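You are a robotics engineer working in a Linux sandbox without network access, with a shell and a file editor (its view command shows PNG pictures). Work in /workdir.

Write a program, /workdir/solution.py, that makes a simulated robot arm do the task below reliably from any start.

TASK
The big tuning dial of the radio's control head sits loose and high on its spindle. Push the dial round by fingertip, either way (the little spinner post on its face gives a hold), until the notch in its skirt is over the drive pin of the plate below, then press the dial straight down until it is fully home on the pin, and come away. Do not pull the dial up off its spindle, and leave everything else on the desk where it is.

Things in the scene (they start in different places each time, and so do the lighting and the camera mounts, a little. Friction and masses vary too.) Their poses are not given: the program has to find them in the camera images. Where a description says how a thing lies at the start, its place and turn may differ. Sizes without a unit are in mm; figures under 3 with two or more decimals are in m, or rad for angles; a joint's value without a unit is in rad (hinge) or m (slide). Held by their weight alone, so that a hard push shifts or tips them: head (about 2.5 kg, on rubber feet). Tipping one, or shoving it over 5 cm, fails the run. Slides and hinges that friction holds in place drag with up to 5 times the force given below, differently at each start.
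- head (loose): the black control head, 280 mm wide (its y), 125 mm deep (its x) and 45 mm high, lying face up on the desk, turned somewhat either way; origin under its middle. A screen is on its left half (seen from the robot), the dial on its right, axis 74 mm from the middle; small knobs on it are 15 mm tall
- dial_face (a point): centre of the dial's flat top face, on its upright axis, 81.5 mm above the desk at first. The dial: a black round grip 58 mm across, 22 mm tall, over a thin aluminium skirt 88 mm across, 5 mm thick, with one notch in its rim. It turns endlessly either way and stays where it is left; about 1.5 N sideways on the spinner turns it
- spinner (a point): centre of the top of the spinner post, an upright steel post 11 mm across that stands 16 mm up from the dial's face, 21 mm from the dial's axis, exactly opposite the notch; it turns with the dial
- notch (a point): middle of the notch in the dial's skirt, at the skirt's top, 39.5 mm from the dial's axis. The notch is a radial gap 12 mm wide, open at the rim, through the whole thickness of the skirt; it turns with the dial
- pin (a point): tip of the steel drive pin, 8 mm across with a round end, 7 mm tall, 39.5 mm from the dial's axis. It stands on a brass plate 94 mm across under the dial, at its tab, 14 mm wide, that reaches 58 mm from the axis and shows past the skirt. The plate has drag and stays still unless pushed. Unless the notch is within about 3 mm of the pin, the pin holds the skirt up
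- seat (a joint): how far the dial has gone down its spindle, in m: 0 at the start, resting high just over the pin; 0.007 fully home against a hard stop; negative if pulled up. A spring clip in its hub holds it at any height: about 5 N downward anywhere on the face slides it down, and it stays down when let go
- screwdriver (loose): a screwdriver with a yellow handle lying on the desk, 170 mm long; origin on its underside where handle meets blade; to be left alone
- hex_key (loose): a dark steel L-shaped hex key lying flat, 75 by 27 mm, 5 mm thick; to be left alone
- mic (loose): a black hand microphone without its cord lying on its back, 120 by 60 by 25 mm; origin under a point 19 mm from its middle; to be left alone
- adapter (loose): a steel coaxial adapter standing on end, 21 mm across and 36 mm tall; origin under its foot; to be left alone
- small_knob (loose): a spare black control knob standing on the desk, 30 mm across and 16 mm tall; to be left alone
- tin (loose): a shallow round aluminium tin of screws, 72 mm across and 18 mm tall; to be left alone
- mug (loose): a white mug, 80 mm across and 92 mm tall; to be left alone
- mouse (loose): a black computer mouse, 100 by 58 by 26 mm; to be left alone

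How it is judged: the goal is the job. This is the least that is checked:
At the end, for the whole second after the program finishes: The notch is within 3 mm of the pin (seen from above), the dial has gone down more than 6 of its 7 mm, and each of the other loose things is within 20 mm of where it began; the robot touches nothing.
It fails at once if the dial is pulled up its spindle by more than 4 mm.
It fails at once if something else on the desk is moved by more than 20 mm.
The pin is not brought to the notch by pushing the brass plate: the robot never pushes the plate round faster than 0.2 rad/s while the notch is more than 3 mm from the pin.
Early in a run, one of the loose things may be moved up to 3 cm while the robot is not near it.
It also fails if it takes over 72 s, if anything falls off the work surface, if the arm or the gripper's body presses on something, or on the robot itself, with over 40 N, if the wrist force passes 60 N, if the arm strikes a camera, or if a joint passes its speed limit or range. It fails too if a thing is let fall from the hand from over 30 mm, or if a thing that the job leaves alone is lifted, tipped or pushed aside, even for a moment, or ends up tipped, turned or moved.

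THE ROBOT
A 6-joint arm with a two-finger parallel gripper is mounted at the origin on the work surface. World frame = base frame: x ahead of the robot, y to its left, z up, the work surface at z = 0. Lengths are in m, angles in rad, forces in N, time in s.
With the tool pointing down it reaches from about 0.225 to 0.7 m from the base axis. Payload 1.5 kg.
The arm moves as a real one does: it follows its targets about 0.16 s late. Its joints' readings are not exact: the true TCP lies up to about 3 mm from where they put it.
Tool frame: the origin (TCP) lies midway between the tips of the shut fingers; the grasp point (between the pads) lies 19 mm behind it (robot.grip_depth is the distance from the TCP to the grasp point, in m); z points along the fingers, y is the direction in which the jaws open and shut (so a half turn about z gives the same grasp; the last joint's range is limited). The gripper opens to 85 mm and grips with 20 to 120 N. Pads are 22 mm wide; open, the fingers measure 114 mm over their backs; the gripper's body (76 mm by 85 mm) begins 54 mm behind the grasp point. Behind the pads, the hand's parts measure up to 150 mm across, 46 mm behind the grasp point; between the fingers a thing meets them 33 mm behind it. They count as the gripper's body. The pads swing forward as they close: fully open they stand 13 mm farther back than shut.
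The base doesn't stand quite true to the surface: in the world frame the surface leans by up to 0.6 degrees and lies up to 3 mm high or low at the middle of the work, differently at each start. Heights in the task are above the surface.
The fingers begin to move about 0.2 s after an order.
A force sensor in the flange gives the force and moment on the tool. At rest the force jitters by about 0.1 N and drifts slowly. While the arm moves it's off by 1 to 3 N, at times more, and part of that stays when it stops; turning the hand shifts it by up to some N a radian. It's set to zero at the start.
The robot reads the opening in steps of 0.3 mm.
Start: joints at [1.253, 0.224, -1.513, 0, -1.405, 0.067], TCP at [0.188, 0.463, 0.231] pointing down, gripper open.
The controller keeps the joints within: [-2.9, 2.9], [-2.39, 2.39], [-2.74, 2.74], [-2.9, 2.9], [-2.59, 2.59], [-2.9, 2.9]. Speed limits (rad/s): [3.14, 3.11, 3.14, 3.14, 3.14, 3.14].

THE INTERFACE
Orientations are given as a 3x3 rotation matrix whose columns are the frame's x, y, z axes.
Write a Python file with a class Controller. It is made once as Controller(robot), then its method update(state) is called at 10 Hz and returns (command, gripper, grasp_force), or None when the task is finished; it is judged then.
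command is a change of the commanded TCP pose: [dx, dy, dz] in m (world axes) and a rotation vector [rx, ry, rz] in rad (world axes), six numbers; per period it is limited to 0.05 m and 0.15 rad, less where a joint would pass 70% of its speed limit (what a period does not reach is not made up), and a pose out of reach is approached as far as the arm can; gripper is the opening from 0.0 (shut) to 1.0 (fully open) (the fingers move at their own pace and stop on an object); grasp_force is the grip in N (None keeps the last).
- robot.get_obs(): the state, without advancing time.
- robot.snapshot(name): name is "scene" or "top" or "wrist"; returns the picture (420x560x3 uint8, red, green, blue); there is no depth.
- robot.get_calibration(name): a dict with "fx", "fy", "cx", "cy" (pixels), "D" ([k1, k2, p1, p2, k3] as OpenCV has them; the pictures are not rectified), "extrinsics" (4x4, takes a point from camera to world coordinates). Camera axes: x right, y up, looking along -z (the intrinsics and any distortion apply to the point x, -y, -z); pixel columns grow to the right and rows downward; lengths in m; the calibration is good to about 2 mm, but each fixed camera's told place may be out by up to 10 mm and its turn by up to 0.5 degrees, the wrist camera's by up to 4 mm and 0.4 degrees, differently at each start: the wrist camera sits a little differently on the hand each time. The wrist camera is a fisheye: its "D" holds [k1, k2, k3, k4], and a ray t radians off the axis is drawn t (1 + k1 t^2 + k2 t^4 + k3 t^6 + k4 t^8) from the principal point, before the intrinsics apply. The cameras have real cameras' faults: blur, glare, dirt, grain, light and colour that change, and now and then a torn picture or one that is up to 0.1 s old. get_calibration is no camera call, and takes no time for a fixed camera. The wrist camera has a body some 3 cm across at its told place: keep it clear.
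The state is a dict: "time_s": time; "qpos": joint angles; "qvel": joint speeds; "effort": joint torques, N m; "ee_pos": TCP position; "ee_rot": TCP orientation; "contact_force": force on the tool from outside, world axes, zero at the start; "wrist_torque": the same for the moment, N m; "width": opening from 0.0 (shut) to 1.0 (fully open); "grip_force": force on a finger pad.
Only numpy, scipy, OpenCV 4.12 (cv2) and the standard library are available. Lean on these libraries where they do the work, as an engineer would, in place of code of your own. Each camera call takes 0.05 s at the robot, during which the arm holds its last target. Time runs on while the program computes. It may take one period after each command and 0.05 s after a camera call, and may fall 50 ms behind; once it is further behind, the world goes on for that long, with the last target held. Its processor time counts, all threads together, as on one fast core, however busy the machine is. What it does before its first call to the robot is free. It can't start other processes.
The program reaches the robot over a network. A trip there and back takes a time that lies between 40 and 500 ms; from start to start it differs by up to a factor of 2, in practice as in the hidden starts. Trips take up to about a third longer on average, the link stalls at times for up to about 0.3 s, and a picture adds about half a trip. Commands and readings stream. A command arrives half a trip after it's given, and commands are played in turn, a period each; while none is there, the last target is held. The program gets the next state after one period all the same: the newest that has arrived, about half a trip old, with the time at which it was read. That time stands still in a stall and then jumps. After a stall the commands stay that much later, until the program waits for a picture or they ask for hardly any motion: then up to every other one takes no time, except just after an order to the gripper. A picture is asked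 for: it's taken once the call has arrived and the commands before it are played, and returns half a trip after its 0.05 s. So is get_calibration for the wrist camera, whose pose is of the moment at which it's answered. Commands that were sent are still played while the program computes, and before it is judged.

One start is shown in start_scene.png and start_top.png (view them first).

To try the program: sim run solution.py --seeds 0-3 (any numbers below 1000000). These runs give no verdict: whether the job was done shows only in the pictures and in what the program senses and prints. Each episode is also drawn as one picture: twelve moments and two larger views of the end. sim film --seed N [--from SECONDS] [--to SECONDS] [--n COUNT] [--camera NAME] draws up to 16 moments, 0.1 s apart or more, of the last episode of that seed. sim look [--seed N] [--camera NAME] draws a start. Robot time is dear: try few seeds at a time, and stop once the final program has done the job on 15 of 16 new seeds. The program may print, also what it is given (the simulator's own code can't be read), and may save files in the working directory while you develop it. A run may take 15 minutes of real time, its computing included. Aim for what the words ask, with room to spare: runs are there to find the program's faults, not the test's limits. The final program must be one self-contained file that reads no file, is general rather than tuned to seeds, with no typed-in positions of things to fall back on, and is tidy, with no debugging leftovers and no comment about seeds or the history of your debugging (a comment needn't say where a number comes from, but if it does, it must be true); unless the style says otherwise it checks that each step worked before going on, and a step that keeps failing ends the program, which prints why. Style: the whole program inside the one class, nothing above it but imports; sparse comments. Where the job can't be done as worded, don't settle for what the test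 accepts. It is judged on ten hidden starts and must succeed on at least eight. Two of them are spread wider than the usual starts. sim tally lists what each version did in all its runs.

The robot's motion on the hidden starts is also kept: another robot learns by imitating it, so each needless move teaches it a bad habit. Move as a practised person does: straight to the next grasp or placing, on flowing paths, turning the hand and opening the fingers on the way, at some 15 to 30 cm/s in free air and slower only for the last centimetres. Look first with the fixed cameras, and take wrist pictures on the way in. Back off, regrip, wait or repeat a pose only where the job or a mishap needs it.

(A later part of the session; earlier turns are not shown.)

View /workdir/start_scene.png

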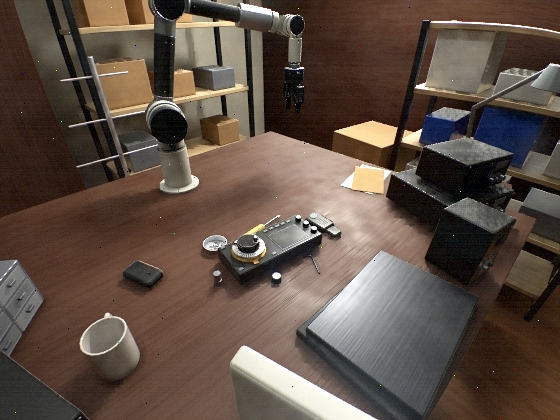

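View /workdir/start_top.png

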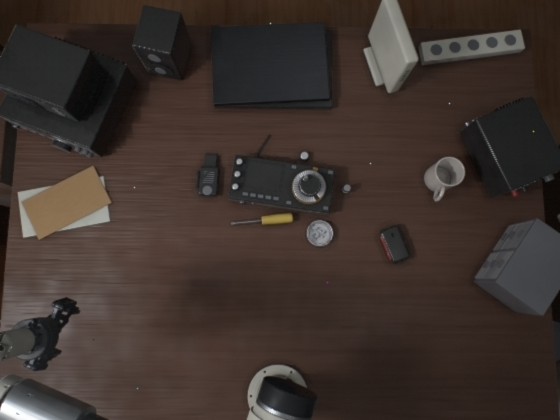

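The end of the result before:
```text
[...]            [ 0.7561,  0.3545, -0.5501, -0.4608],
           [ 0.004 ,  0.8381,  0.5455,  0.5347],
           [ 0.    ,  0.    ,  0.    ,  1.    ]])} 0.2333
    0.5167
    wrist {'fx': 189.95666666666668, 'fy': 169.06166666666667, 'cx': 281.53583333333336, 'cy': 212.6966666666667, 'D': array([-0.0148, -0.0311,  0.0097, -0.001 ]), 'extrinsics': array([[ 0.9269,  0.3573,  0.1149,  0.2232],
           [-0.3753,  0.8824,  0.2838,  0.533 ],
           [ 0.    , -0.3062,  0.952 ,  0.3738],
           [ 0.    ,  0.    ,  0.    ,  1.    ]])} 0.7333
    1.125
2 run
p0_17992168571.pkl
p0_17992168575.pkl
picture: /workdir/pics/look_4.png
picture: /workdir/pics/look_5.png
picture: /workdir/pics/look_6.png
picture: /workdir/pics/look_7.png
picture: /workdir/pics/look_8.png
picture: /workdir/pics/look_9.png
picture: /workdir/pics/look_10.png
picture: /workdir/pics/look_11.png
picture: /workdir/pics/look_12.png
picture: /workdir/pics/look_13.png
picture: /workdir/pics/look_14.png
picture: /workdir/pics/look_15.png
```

```bash
cd /workdir; cat > dev/m.py <<'E'
import cv2,numpy as np
ims=[cv2.imread(f'pics/look_{i}.png') for i in range(4,16)]
t=[cv2.resize(i[90:290,130:430],None,fx=2,fy=2,interpolation=cv2.INTER_CUBIC) for i in ims]
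cv2.imwrite('dev/m.png',np.vstack([np.hstack(t[i:i+3]) for i in range(0,12,3)]))
E
python3 dev/m.py
```

View /workdir/dev/m.png

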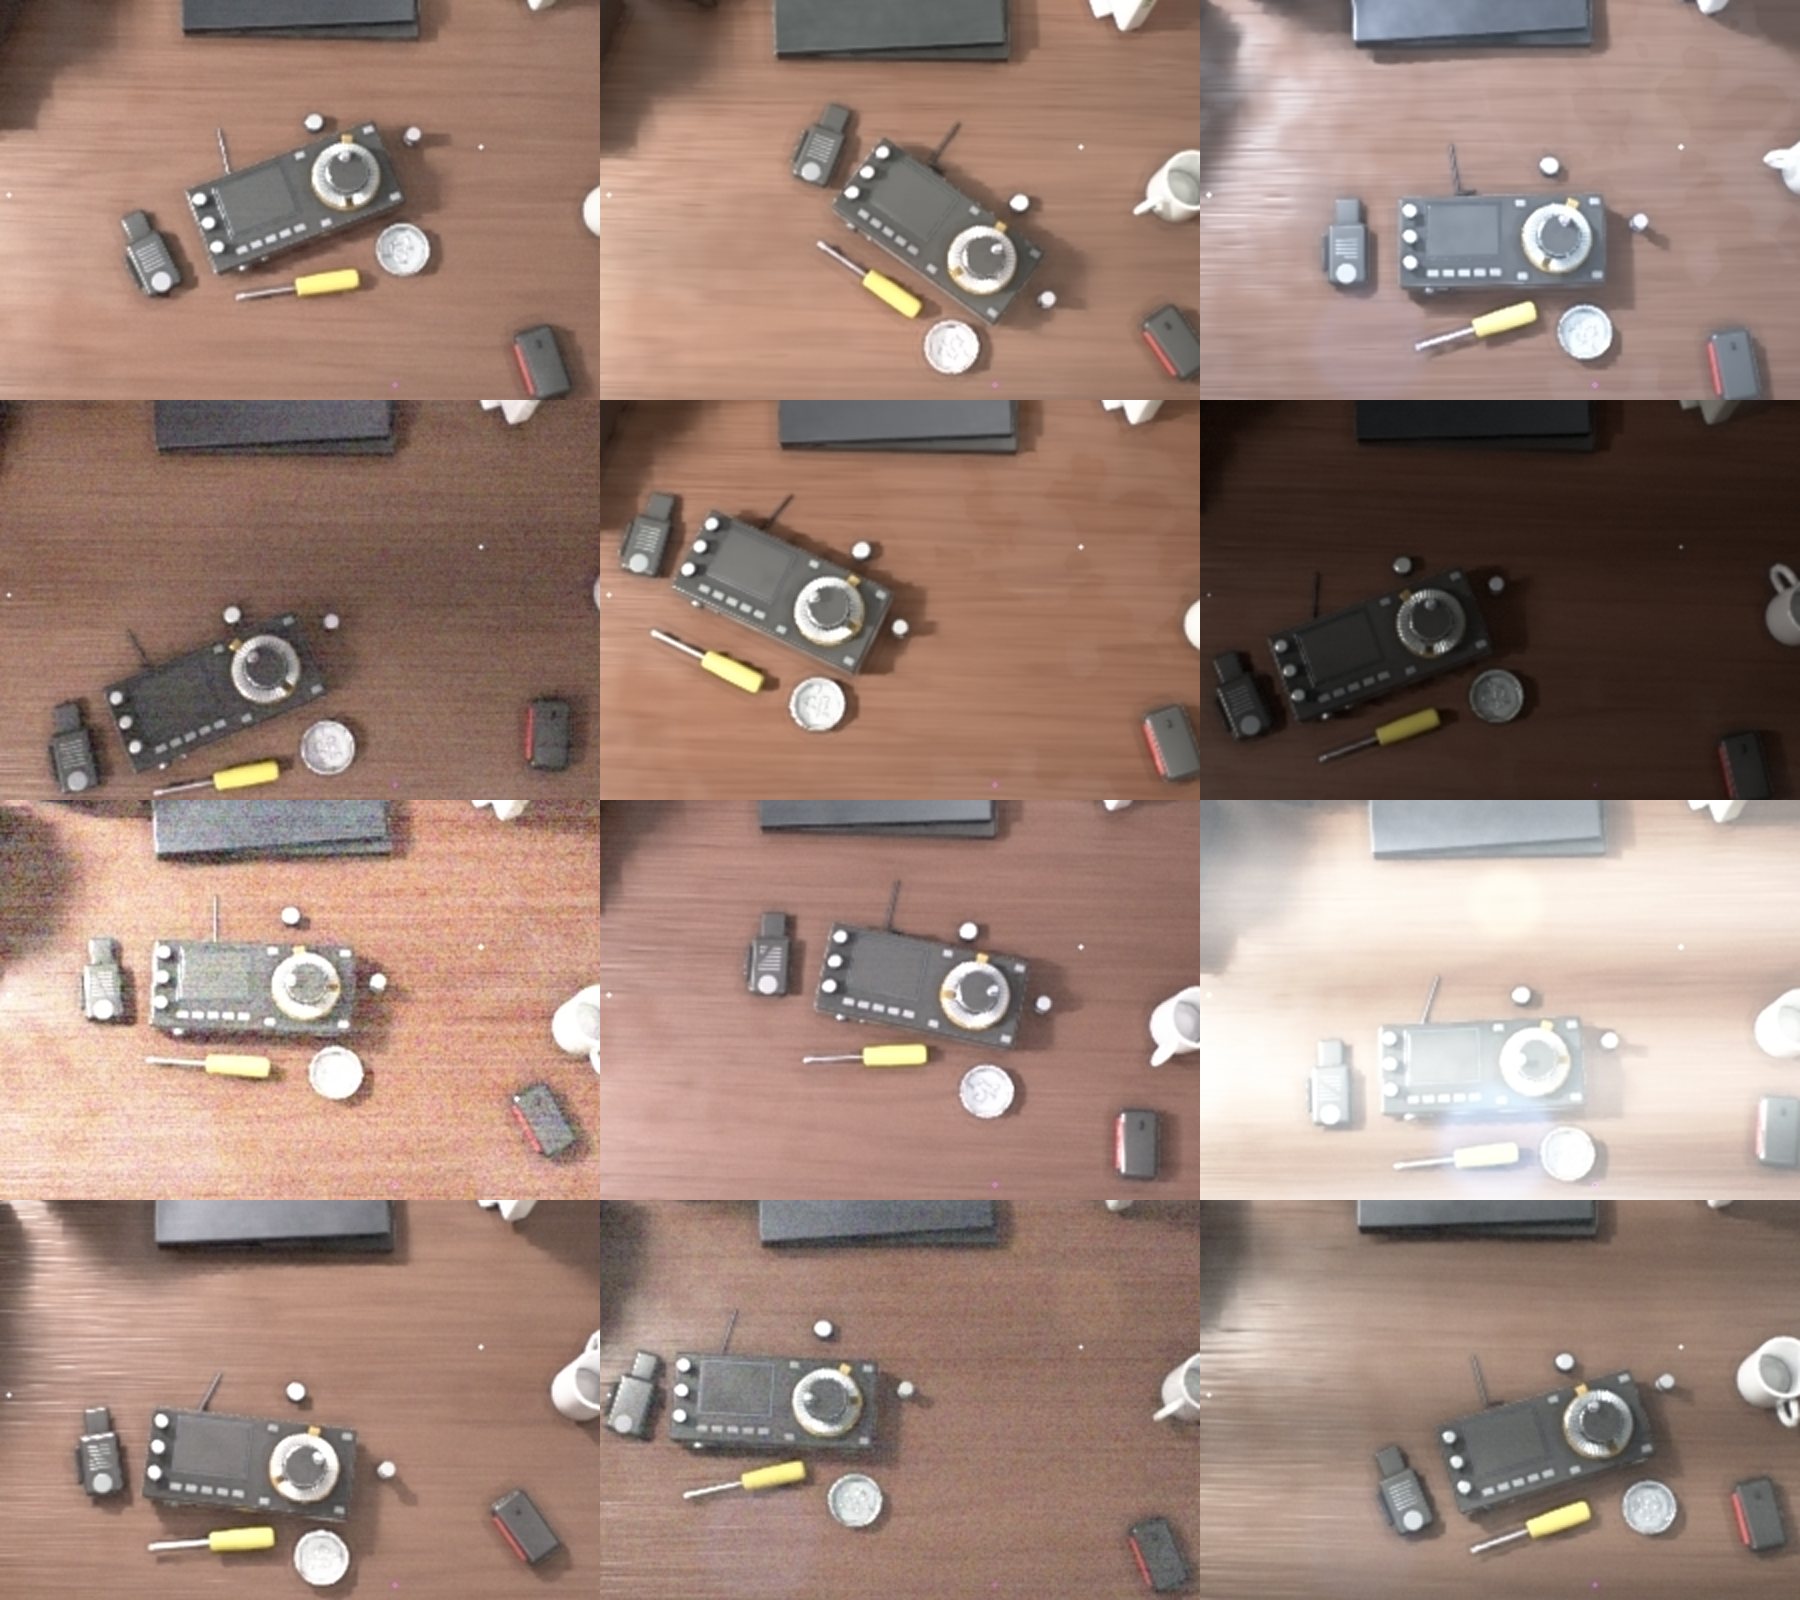

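```bash
cd /workdir; mkdir -p data/top; for i in $(seq 4 15); do cp pics/look_$i.png data/top/s$((i-1)).png; done
for s in $(seq 15 50); do f=$(sim look --seed $s --camera top | awk '{print $2}'); mv $f data/top/s$s.png; done
cat > dev/m2.py <<'E'
import cv2,numpy as np,pickle,glob
d=pickle.load(open(sorted(glob.glob('data/p0*'))[0],'rb'))
im,c=d['top']
def proj(P,c):
    E=c['extrinsics'];q=(P-E[:3,3])@E[:3,:3]
    return np.stack([c['cx']+c['fx']*q[...,0]/-q[...,2],c['cy']+c['fy']*q[...,1]/q[...,2]],-1).astype('f4')
X,Y=np.meshgrid(np.arange(.66,.36,-.0005),np.arange(.22,-.22,-.0005),indexing='ij')
o=[]
for im,c in [d['top'],(cv2.imread('data/top/s3.png')[...,::-1],c),(cv2.imread('data/top/s5.png')[...,::-1],c),(cv2.imread('data/top/s10.png')[...,::-1],c)]:
    o.append(cv2.remap(np.ascontiguousarray(im),proj(np.dstack([X,Y,X*0+.05]),c),None,cv2.INTER_CUBIC)[...,::-1])
cv2.imwrite('dev/m.png',np.vstack([np.hstack(o[:2]),np.hstack(o[2:])]))
E
python3 dev/m2.py
```

View /workdir/dev/m.png

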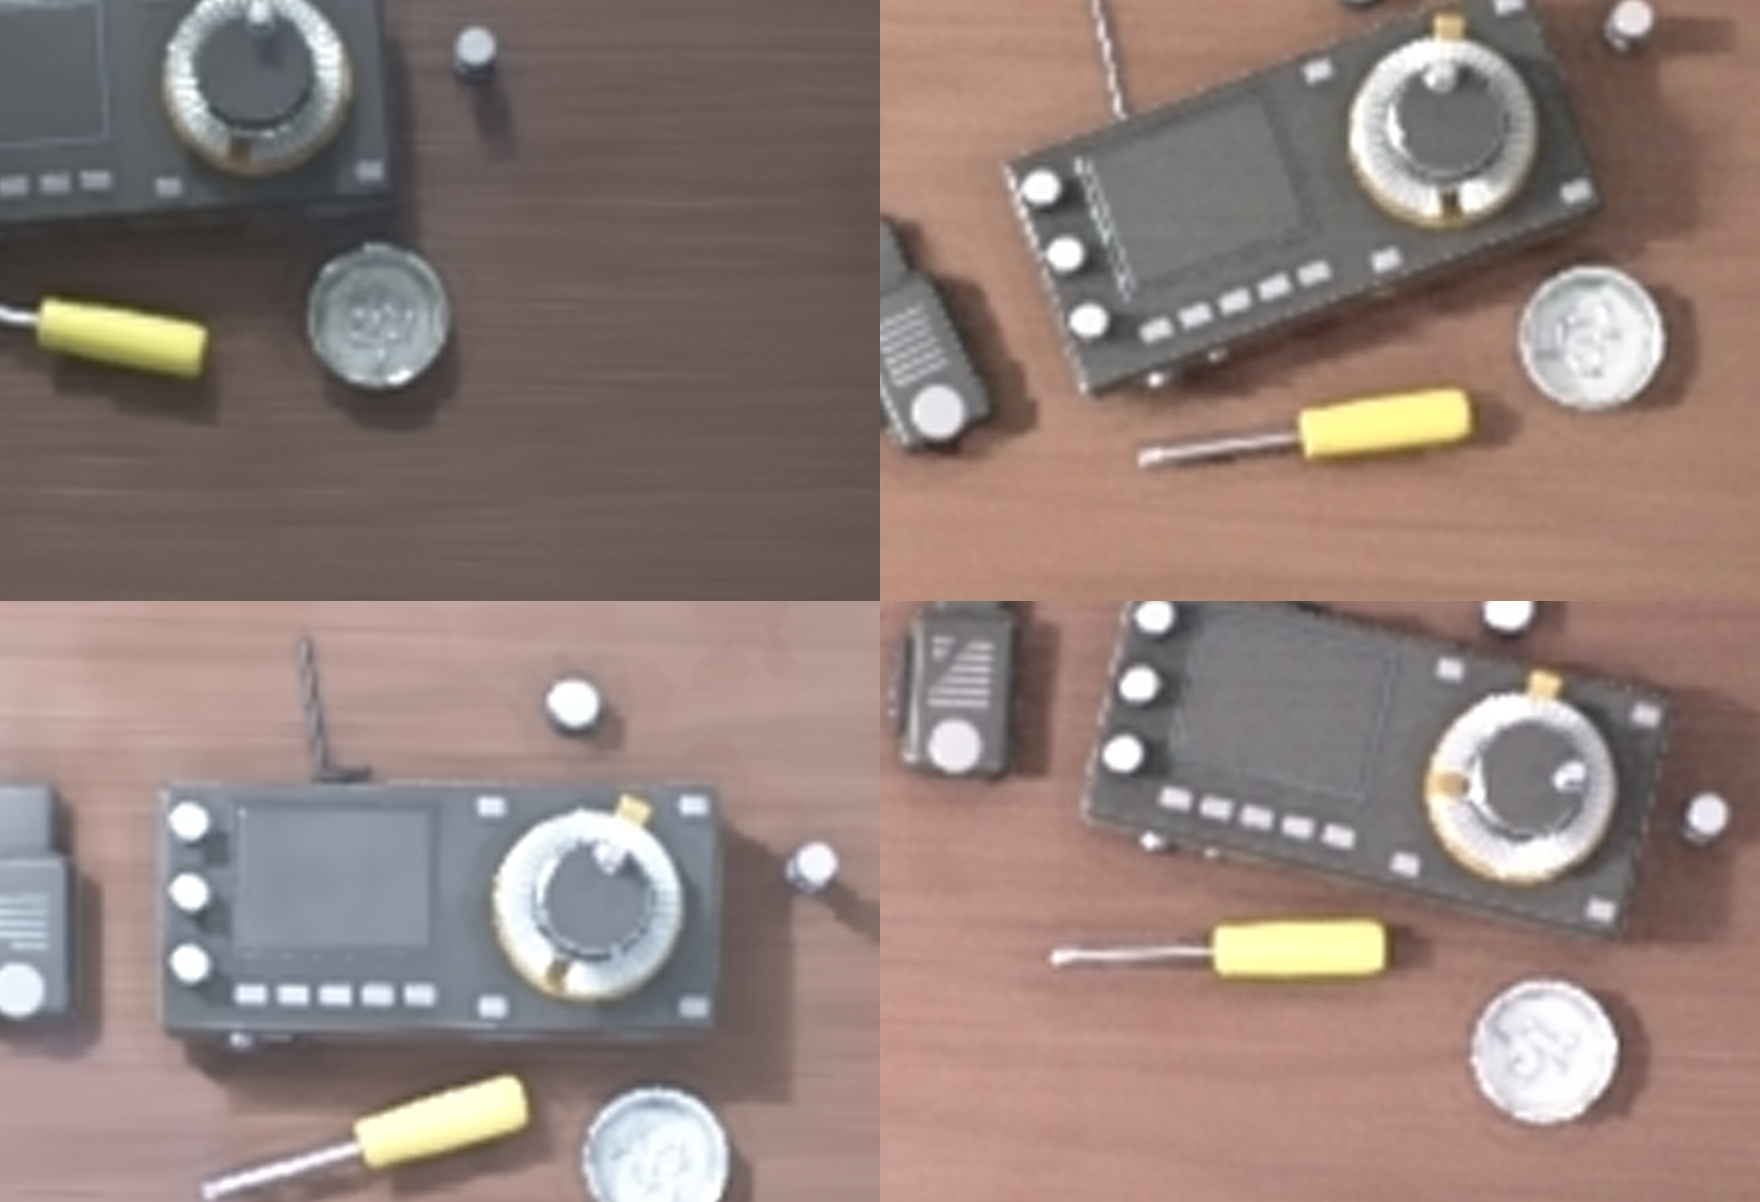

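```bash
cd /workdir; cat > dev/top.py <<'E'
import cv2,numpy as np,pickle,glob,time
from scipy import ndimage
d=pickle.load(open(sorted(glob.glob('data/p0*'))[0],'rb'))
c0=d['top'][1]
def proj(P,c):
    E=c['extrinsics'];q=(P-E[:3,3])@E[:3,:3]
    return np.stack([c['cx']+c['fx']*q[...,0]/-q[...,2],c['cy']+c['fy']*q[...,1]/q[...,2]],-1).astype('f4')
def samp(im,c,P): return cv2.remap(im,proj(P,c),None,cv2.INTER_LINEAR,borderMode=cv2.BORDER_REPLICATE)
def find(im,c):
    s=.002
    X,Y=np.meshgrid(np.arange(.2,.8,s),np.arange(-.45,.45,s),indexing='ij')
    g=samp(im,c,np.dstack([X,Y,X*0+.0595])).mean(2)
    u,v=np.mgrid[-30:31,-30:31]*s
    r=np.hypot(u,v)
    T=((r<.045)&(np.hypot(u-.004,v)>.029)).astype('f4')
    S=cv2.matchTemplate(g,cv2.GaussianBlur(T,(0,0),1),cv2.TM_CCOEFF_NORMED,mask=(r<.06).astype('f4'))
    S=np.nan_to_num(S)
    i=np.unravel_index(S.argmax(),S.shape); s1=S[i]
    S[max(0,i[0]-20):i[0]+20,max(0,i[1]-20):i[1]+20]=0
    return np.array([X[i[0]+30,0],Y[0,i[1]+30]]),s1,S.max()
if __name__=='__main__':
  o=[]
  for s in range(3,51):
    im=cv2.imread(f'data/top/s{s}.png')[...,::-1].astype('f4')
    t=time.time();p,a,b=find(im,c0);print(s,p.round(3),round(a,2),round(b,2),round(time.time()-t,3))
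    X,Y=np.meshgrid(p[0]+np.linspace(.08,-.08,200),p[1]+np.linspace(.08,-.08,200),indexing='ij')
    o.append(samp(im,c0,np.dstack([X,Y,X*0+.0595]))[...,::-1])
  cv2.imwrite('dev/m.png',np.vstack([np.hstack(o[i:i+8]) for i in range(0,48,8)]))
E
python3 dev/top.py
```

View /workdir/dev/m.png

```text
3 [ 0.592 -0.06 ] 0.74 0.35 0.035
4 [ 0.476 -0.106] 0.81 0.62 0.032
5 [ 0.506 -0.074] 0.77 0.41 0.028
6 [0.466 0.05 ] 0.84 0.31 0.024
7 [0.548 0.098] 0.78 0.36 0.024
8 [0.53  0.098] 0.71 0.38 0.023
9 [ 0.58  -0.006] 0.76 0.46 0.023
10 [ 0.566 -0.1  ] 0.8 0.54 0.024
11 [ 0.476 -0.044] 0.71 0.37 0.024
12 [ 0.468 -0.002] 0.8 0.39 0.024
13 [0.56  0.102] 0.76 0.36 0.024
14 [ 0.526 -0.13 ] 0.67 0.59 0.025
15 [0.512 0.124] 0.76 0.35 0.025
16 [ 0.44  -0.008] 0.77 0.34 0.025
17 [ 0.58  -0.214] 0.78 0.38 0.025
18 [0.568 0.052] 0.73 0.3 0.025
19 [ 0.484 -0.03 ] 0.82 0.37 0.024
20 [0.452 0.05 ] 0.78 0.62 0.029
21 [0.494 0.122] 0.77 0.37 0.025
22 [0.462 0.008] 0.82 0.36 0.023
23 [0.488 0.116] 0.84 0.6 0.026
24 [0.464 0.006] 0.76 0.39 0.026
25 [ 0.572 -0.072] 0.76 0.39 0.023
26 [ 0.448 -0.198] 0.75 0.37 0.024
27 [ 0.53  -0.052] 0.72 0.39 0.024
28 [0.5  0.14] 0.78 0.38 0.024
29 [ 0.552 -0.112] 0.8 0.33 0.024
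30 [ 0.532 -0.002] 0.77 0.62 0.025
31 [ 0.484 -0.124] 0.77 0.4 0.025
32 [0.558 0.078] 0.79 0.4 0.023
33 [ 0.626 -0.102] 0.77 0.37 0.023
34 [0.424 0.132] 0.84 0.32 0.023
35 [ 0.618 -0.12 ] 0.78 0.38 0.023
36 [0.496 0.018] 0.76 0.61 0.023
37 [0.562 0.08 ] 0.82 0.46 0.023
38 [ 0.554 -0.092] 0.73 0.41 0.024
39 [0.54  0.004] 0.77 0.57 0.023
40 [ 0.434 -0.044] 0.84 0.41 0.024
41 [0.58 0.13] 0.82 0.56 0.024
42 [0.514 0.014] 0.76 0.39 0.024
43 [ 0.434 -0.11 ] 0.75 0.4 0.023
44 [0.52  0.016] 0.76 0.51 0.024
45 [ 0.502 -0.152] 0.82 0.37 0.023
46 [ 0.49  -0.132] 0.75 0.64 0.024
47 [ 0.442 -0.074] 0.77 0.43 0.023
48 [ 0.46  -0.114] 0.77 0.33 0.024
49 [0.546 0.082] 0.83 0.49 0.023
50 [0.506 0.078] 0.75 0.35 0.023
[ WARN:0@1.748] global loadsave.cpp:1063 imwrite_ Unsupported depth image for selected encoder is fallbacked to CV_8U.
```

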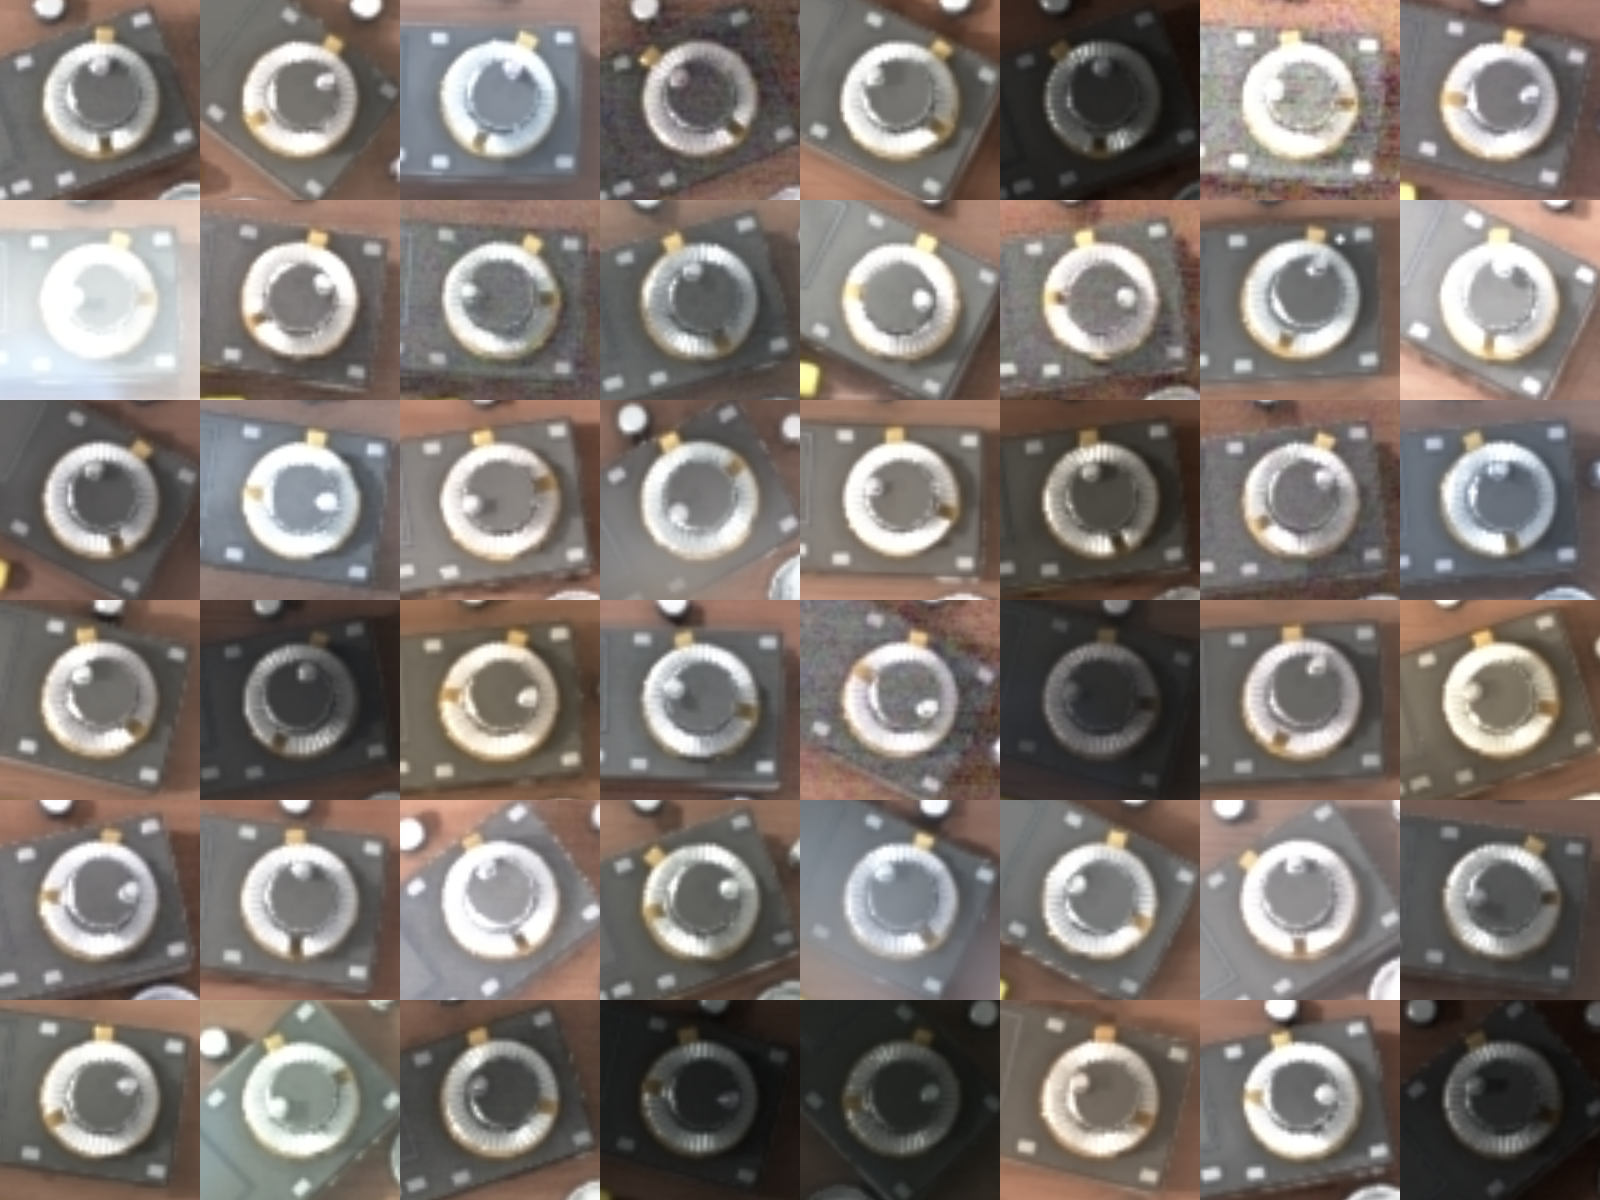

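```bash
cd /workdir; cat > dev/probe1.py <<'E'
import numpy as np, cv2, pickle, time
from scipy import ndimage
from scipy.spatial.transform import Rotation as Rot
def proj(P,c):
    E=c['extrinsics'];q=(P-E[:3,3])@E[:3,:3]
    return np.stack([c['cx']+c['fx']*q[...,0]/-q[...,2],c['cy']+c['fy']*q[...,1]/q[...,2]],-1).astype('f4')
def samp(im,c,P): return cv2.remap(im,proj(P,c),None,cv2.INTER_LINEAR,borderMode=cv2.BORDER_REPLICATE)
def find(im,c):
    s=.002
    X,Y=np.meshgrid(np.arange(.2,.8,s),np.arange(-.45,.45,s),indexing='ij')
    g=samp(im,c,np.dstack([X,Y,X*0+.0595])).mean(2)
    u,v=np.mgrid[-30:31,-30:31]*s
    r=np.hypot(u,v)
    T=((r<.045)&(np.hypot(u-.004,v)>.029)).astype('f4')
    S=cv2.matchTemplate(g,cv2.GaussianBlur(T,(0,0),1),cv2.TM_CCOEFF_NORMED,mask=(r<.06).astype('f4'))
    S=np.nan_to_num(S)
    i=np.unravel_index(S.argmax(),S.shape)
    return np.array([X[i[0]+30,0],Y[0,i[1]+30]])
A=np.radians(np.arange(-180,180))
def pol(im,c,p,r0,r1,z):
    r=np.linspace(r0,r1,6)[:,None]
    return samp(im,c,np.dstack([p[0]+r*np.cos(A),p[1]+r*np.sin(A),0*r*A+z])).mean(0)
def bp(x,w): return ndimage.uniform_filter1d(x,w,mode='wrap')-ndimage.uniform_filter1d(x,3*w,mode='wrap')
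class Controller:
    def __init__(s, robot):
        s.r=robot; s.g=s.run(); s.log=[]; s.pics=[]
    def update(s, st):
        s.st=st; s.log.append((st,getattr(s,'p',None)))
        c=next(s.g,None)
        if c is None:
            pickle.dump(dict(log=s.log,pics=s.pics),open('/workdir/data/p1_%d.pkl'%int(time.time()*10),'wb'))
            return None
        return c,0.,40.
    def go(s,p,yaw,v=.25):
        p=np.array(p);p0,y0=s.p.copy(),s.yaw
        n=int(max(4,np.linalg.norm(p-p0)/v*15,abs(yaw-y0)/.14*1.5))+1
        for k in range(1,n+1):
            u=k/n;u=u*u*(3-2*u)
            q=p0+(p-p0)*u;y=y0+(yaw-y0)*u
            c=np.r_[q-s.p,0,0,y-s.yaw];s.p,s.yaw=q,y
            yield c
    def wait(s,n):
        for _ in range(n): yield np.zeros(6)
    def pic(s,n='wrist'):
        im=s.r.snapshot(n);c=s.r.get_calibration(n);o=s.r.get_obs()
        s.pics.append((n,im,c,o,s.p.copy(),s.yaw));return im.astype('f4'),c
    def run(s):
        s.p=s.st['ee_pos'].copy();R=s.st['ee_rot'];s.yaw=np.arctan2(R[1,0],R[0,0])
        im,c=s.pic('top');p=find(im,c)
        n=A[(-bp(pol(im,c,p,.035,.043,.0595)[:,2],17)).argmax()]
        t=pol(im,c,p,.049,.057,.047);t=A[bp(t[:,0]+t[:,1]-2*t[:,2],15).argmax()]
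        print(p,np.degrees([n,t]))
        d=(t-n+np.pi)%(2*np.pi)-np.pi;sg=np.sign(d)
        def at(a,off,z): return np.r_[p-.021*np.array([np.cos(a),np.sin(a)])+sg*off*np.array([-np.sin(a),np.cos(a)]),z]
        a=t-d
        for aa,z in [(a,.125),(a+d/2,.115),(t-sg*.3,.115),(t,.108)]:
            yield from s.go(at(aa,.02,z),np.clip(aa,-2.5,2.5))
            yield from s.wait(3)
            s.pic()
            yield np.zeros(6)
E
sim run dev/probe1.py --seeds 0; sim run dev/probe1.py --seeds 8;  sim run dev/probe1.py --seeds 11
cat > dev/m3.py <<'E'
import cv2,numpy as np,pickle,glob
np.set_printoptions(precision=4,suppress=True)
rows=[]
for f in sorted(glob.glob('data/p1_*')):
    d=pickle.load(open(f,'rb'));r=[]
    for n,im,c,o,p,y in d['pics'][1:]:
        T=np.eye(4);T[:3,:3]=o['ee_rot'];T[:3,3]=o['ee_pos']
        H=np.linalg.inv(T)@c['extrinsics']
        print(o['time_s'],o['ee_pos']-p,H[:3,3],H[:3,2],o['contact_force'],o['width'])
        r.append(cv2.resize(im[130:330,180:380,::-1],None,fx=2.4,fy=2.4,interpolation=cv2.INTER_CUBIC))
    rows.append(np.hstack(r))
print(H)
cv2.imwrite('dev/m.png',np.vstack(rows))
E
python3 dev/m3.py
```

View /workdir/dev/m.png

```text
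seed 0: ran (11.35 s)
  peaks (forces smoothed over 0.04 s; joint_speed as a share of its limit): {'wrist_N': 0.44, 'joint_speed': 0.39}
  printed:
    [ 0.486 -0.066] [-114.   -5.]
seed 0 drawn, picture: /workdir/pics/film_3_0.png
1 run
seed 8: ran (10.37 s)
  peaks (forces smoothed over 0.04 s; joint_speed as a share of its limit): {'wrist_N': 1.3, 'joint_speed': 0.4}
  printed:
    [0.53  0.068] [-178.   42.]
seed 8 drawn, picture: /workdir/pics/film_4_8.png
1 run
seed 11: ran (10.45 s)
  peaks (forces smoothed over 0.04 s; joint_speed as a share of its limit): {'wrist_N': 0.46, 'joint_speed': 0.35}
  printed:
    [ 0.472 -0.042] [-87. -19.]
seed 11 drawn, picture: /workdir/pics/film_5_11.png
1 run
4.8083 [0.0002 0.0004 0.0006] [ 0.0779  0.0068 -0.1432] [ 0.305  -0.0001 -0.9524] [ -3.2812 -11.5698  -0.2788] 0.0
6.7833 [0.0003 0.0001 0.0006] [ 0.0779  0.0068 -0.1432] [ 0.305  -0.0001 -0.9524] [  2.5635 -10.1416  -0.2051] 0.0
8.35 [0.0002 0.001  0.0006] [ 0.0779  0.0068 -0.1432] [ 0.305  -0.0001 -0.9524] [ 4.5563 -7.1673  0.533 ] 0.0
9.7417 [0.0001 0.0003 0.0006] [ 0.0779  0.0068 -0.1432] [ 0.305  -0.0001 -0.9524] [ 4.7386 -5.0074 -0.069 ] 0.0
4.1583 [0.0005 0.0006 0.0008] [ 0.0779  0.0068 -0.1432] [ 0.305  -0.0001 -0.9524] [ 5.3049  1.063  -0.0218] 0.0
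5.5917 [0.0008 0.0005 0.0015] [ 0.0779  0.0068 -0.1432] [ 0.305  -0.0001 -0.9524] [ 3.4969  0.0993 -0.3203] 0.0
7.425 [0.0001 0.0003 0.0003] [ 0.0779  0.0068 -0.1432] [ 0.305  -0.0001 -0.9524] [-0.5929  0.3364 -0.1278] 0.0
8.8083 [ 0.0002 -0.0003  0.0006] [ 0.0779  0.0068 -0.1432] [ 0.305  -0.0001 -0.9524] [-0.8419  2.1253  0.4577] 0.0
4.4917 [0.     0.0004 0.0006] [ 0.0779  0.0068 -0.1432] [ 0.305  -0.0001 -0.9524] [-0.3666  3.1059  0.3947] 0.0
6.0833 [0.0005 0.0001 0.0006] [ 0.0779  0.0068 -0.1432] [ 0.305  -0.0001 -0.9524] [-0.7428  2.2277  0.5304] 0.0
7.4583 [0.0001 0.0003 0.0005] [ 0.0779  0.0068 -0.1432] [ 0.305  -0.0001 -0.9524] [-1.0974  1.9697  0.4221] 0.0
8.8417 [0.0002 0.0006 0.0006] [ 0.0779  0.0068 -0.1432] [ 0.305  -0.0001 -0.9524] [-1.6826  1.8421  0.2538] 0.0
[[ 0.0001  0.9524  0.305   0.0779]
 [ 1.     -0.0001 -0.0001  0.0068]
 [-0.      0.305  -0.9524 -0.1432]
 [ 0.      0.      0.      1.    ]]
```

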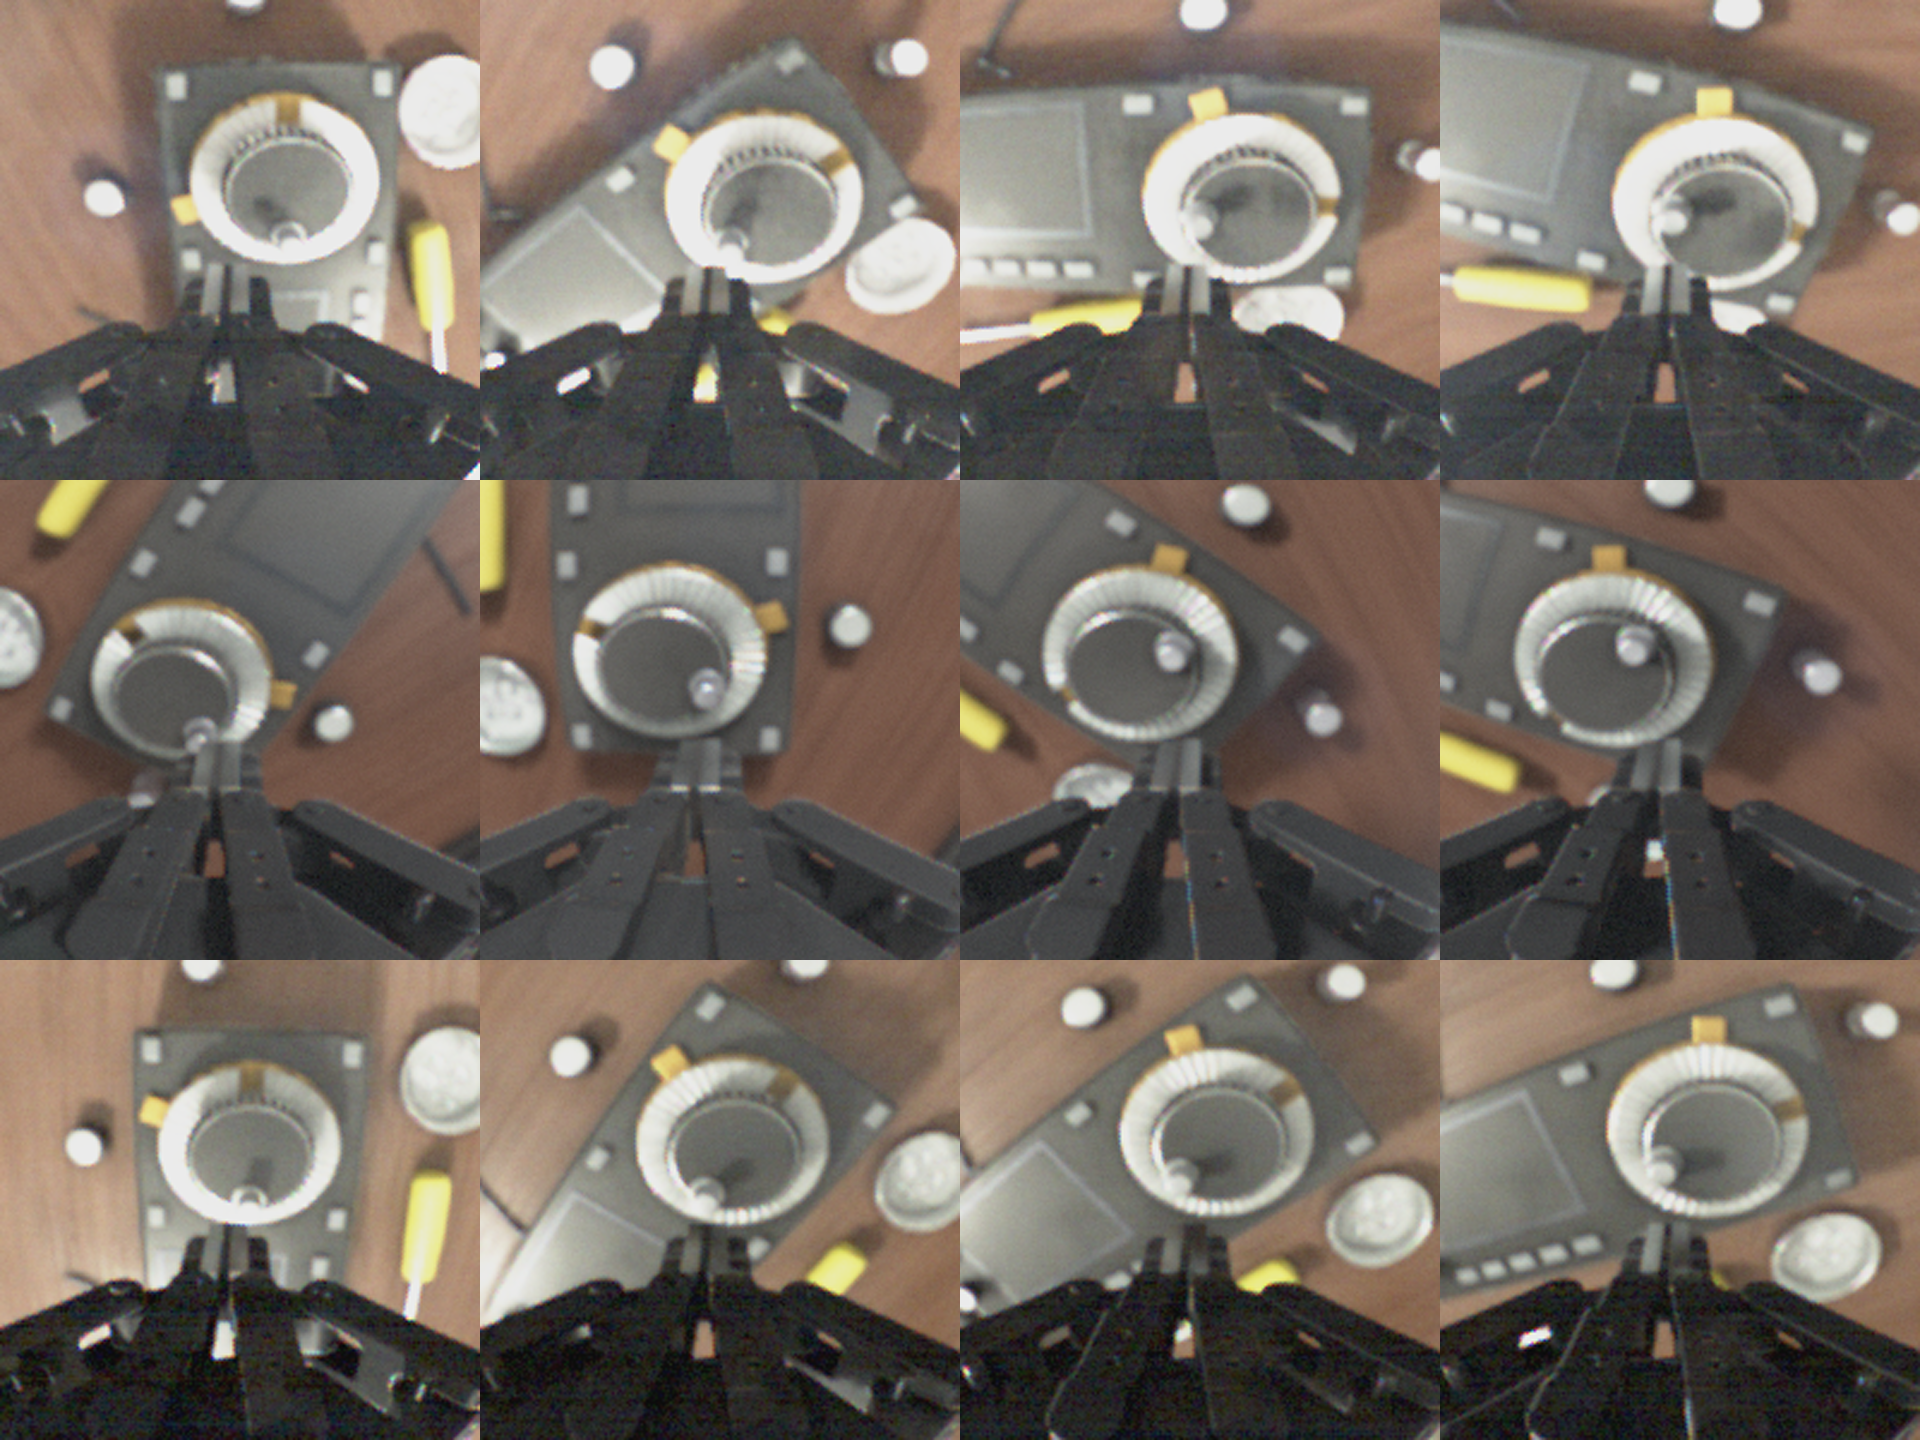

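```bash
cd /workdir; cat > dev/w.py <<'E'
import cv2,numpy as np,pickle,glob
from scipy import ndimage,optimize
np.set_printoptions(precision=4,suppress=True,linewidth=150)
def samp(im,c,P):
    E=c['extrinsics'];q=((P-E[:3,3])@E[:3,:3])*[1,-1,-1]
    K=np.array([[c['fx'],0,c['cx']],[0,c['fy'],c['cy']],[0,0,1]])
    uv=cv2.fisheye.projectPoints(q.reshape(-1,1,3),np.zeros(3),np.zeros(3),K,c['D'])[0]
    return cv2.remap(im,uv.reshape(*P.shape[:2],2).astype('f4'),None,cv2.INTER_CUBIC)
A=np.radians(np.arange(0,360,1.))
def ring(p,r,dz,A=A):
    r=np.asarray(r)[:,None]
    return p+np.dstack([r*np.cos(A),r*np.sin(A),0*r*A+dz])
def find(im,c,p):
    s=.001
    X,Y=np.meshgrid(p[0]+np.arange(-.1,.1,s),p[1]+np.arange(-.1,.1,s),indexing='ij')
    g=samp(im,c,np.dstack([X,Y,X*0+.0595]))[...,2]
    u,v=np.mgrid[-60:61,-60:61]*s
    r=np.hypot(u,v);e=c['extrinsics'][:3,3];o=(p[:2]-e[:2])*.022/(e[2]-.0815)
    T=((r<.044)&(np.hypot(u-o[0],v-o[1])>.032)).astype('f4')
    S=cv2.matchTemplate(g,cv2.GaussianBlur(T,(0,0),1),cv2.TM_CCOEFF_NORMED,mask=(r<.06).astype('f4'))
    i=np.unravel_index(S.argmax(),S.shape)
    return np.array([X[i[0]+60,0],Y[0,i[1]+60],.0595]),S.max()
def fit(im,c,p):
    e=c['extrinsics'][:3,3]
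    for w in (.005,.003):
        r=np.arange(.044-w,.044+w+1e-6,.00025);a=A[::3]
        g=-ndimage.gaussian_filter(samp(im,c,ring(p,r,0,a))[...,2],(2,.7),order=(1,0),mode=('nearest','wrap'))
        k=g.argmax(0);P=p+np.c_[r[k]*np.cos(a),r[k]*np.sin(a),0*a]
        def res(q):
            Q=e+(P-e)*(q[2]-e[2])/(p[2]-e[2])
            return np.hypot(*(Q-q)[:,:2].T)-.044
        s=optimize.least_squares(res,p,loss='cauchy',f_scale=.0004,x_scale=.001);p=s.x
    return p,(abs(s.fun)<.0008).mean()
rows=[]
for f in sorted(glob.glob('data/p1_*')):
    d=pickle.load(open(f,'rb'))
    for n,im,c,o,p,y in d['pics'][1:]:
        im=im.astype('f4')
        p,s=find(im,c,p+.021*np.array([np.cos(y),np.sin(y),0]))
        q,i=fit(im,c,p);print(p,round(s,2),q,round(i,2),round(y,2))
        rows.append(cv2.resize(samp(im,c,ring(q,np.arange(.062,.02,-.00035),0,A)),None,fx=2.5,fy=1)[...,::-1].clip(0,255).astype('u1'))
        rows[-1][int(.018/.00035),::8]=(0,0,255)
cv2.imwrite('dev/m.png',np.hstack([np.vstack(rows[:6]),np.vstack(rows[6:])]))
E
python3 dev/w.py
```

View /workdir/dev/m.png

```text
[ 0.4803 -0.0621  0.0595] 0.64 [ 0.4804 -0.0636  0.0697] 0.88 -1.99
[ 0.4762 -0.0628  0.0595] 0.65 [ 0.479  -0.0629  0.0698] 0.9 -1.04
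[ 0.4776 -0.0675  0.0595] 0.71 [ 0.4788 -0.0665  0.0689] 0.86 -0.39
[ 0.4777 -0.0671  0.0595] 0.72 [ 0.4788 -0.0658  0.0685] 0.84 -0.09
[0.5295 0.0743 0.0595] 0.76 [0.5297 0.0742 0.0639] 0.75 2.5
[0.5285 0.0745 0.0595] 0.82 [0.5297 0.0742 0.0635] 0.86 1.95
[0.5292 0.0748 0.0595] 0.8 [0.53   0.0747 0.066 ] 0.8 1.03
[0.5294 0.0751 0.0595] 0.79 [0.5296 0.0748 0.0639] 0.8 0.73
[ 0.483  -0.037   0.0595] 0.61 [ 0.4829 -0.0368  0.0615] 0.82 -1.52
[ 0.48   -0.037   0.0595] 0.68 [ 0.4799 -0.0362  0.06  ] 0.85 -0.93
[ 0.4818 -0.0399  0.0595] 0.72 [ 0.4804 -0.0389  0.0597] 0.84 -0.63
[ 0.4815 -0.0421  0.0595] 0.75 [ 0.4801 -0.0417  0.059 ] 0.82 -0.33
```

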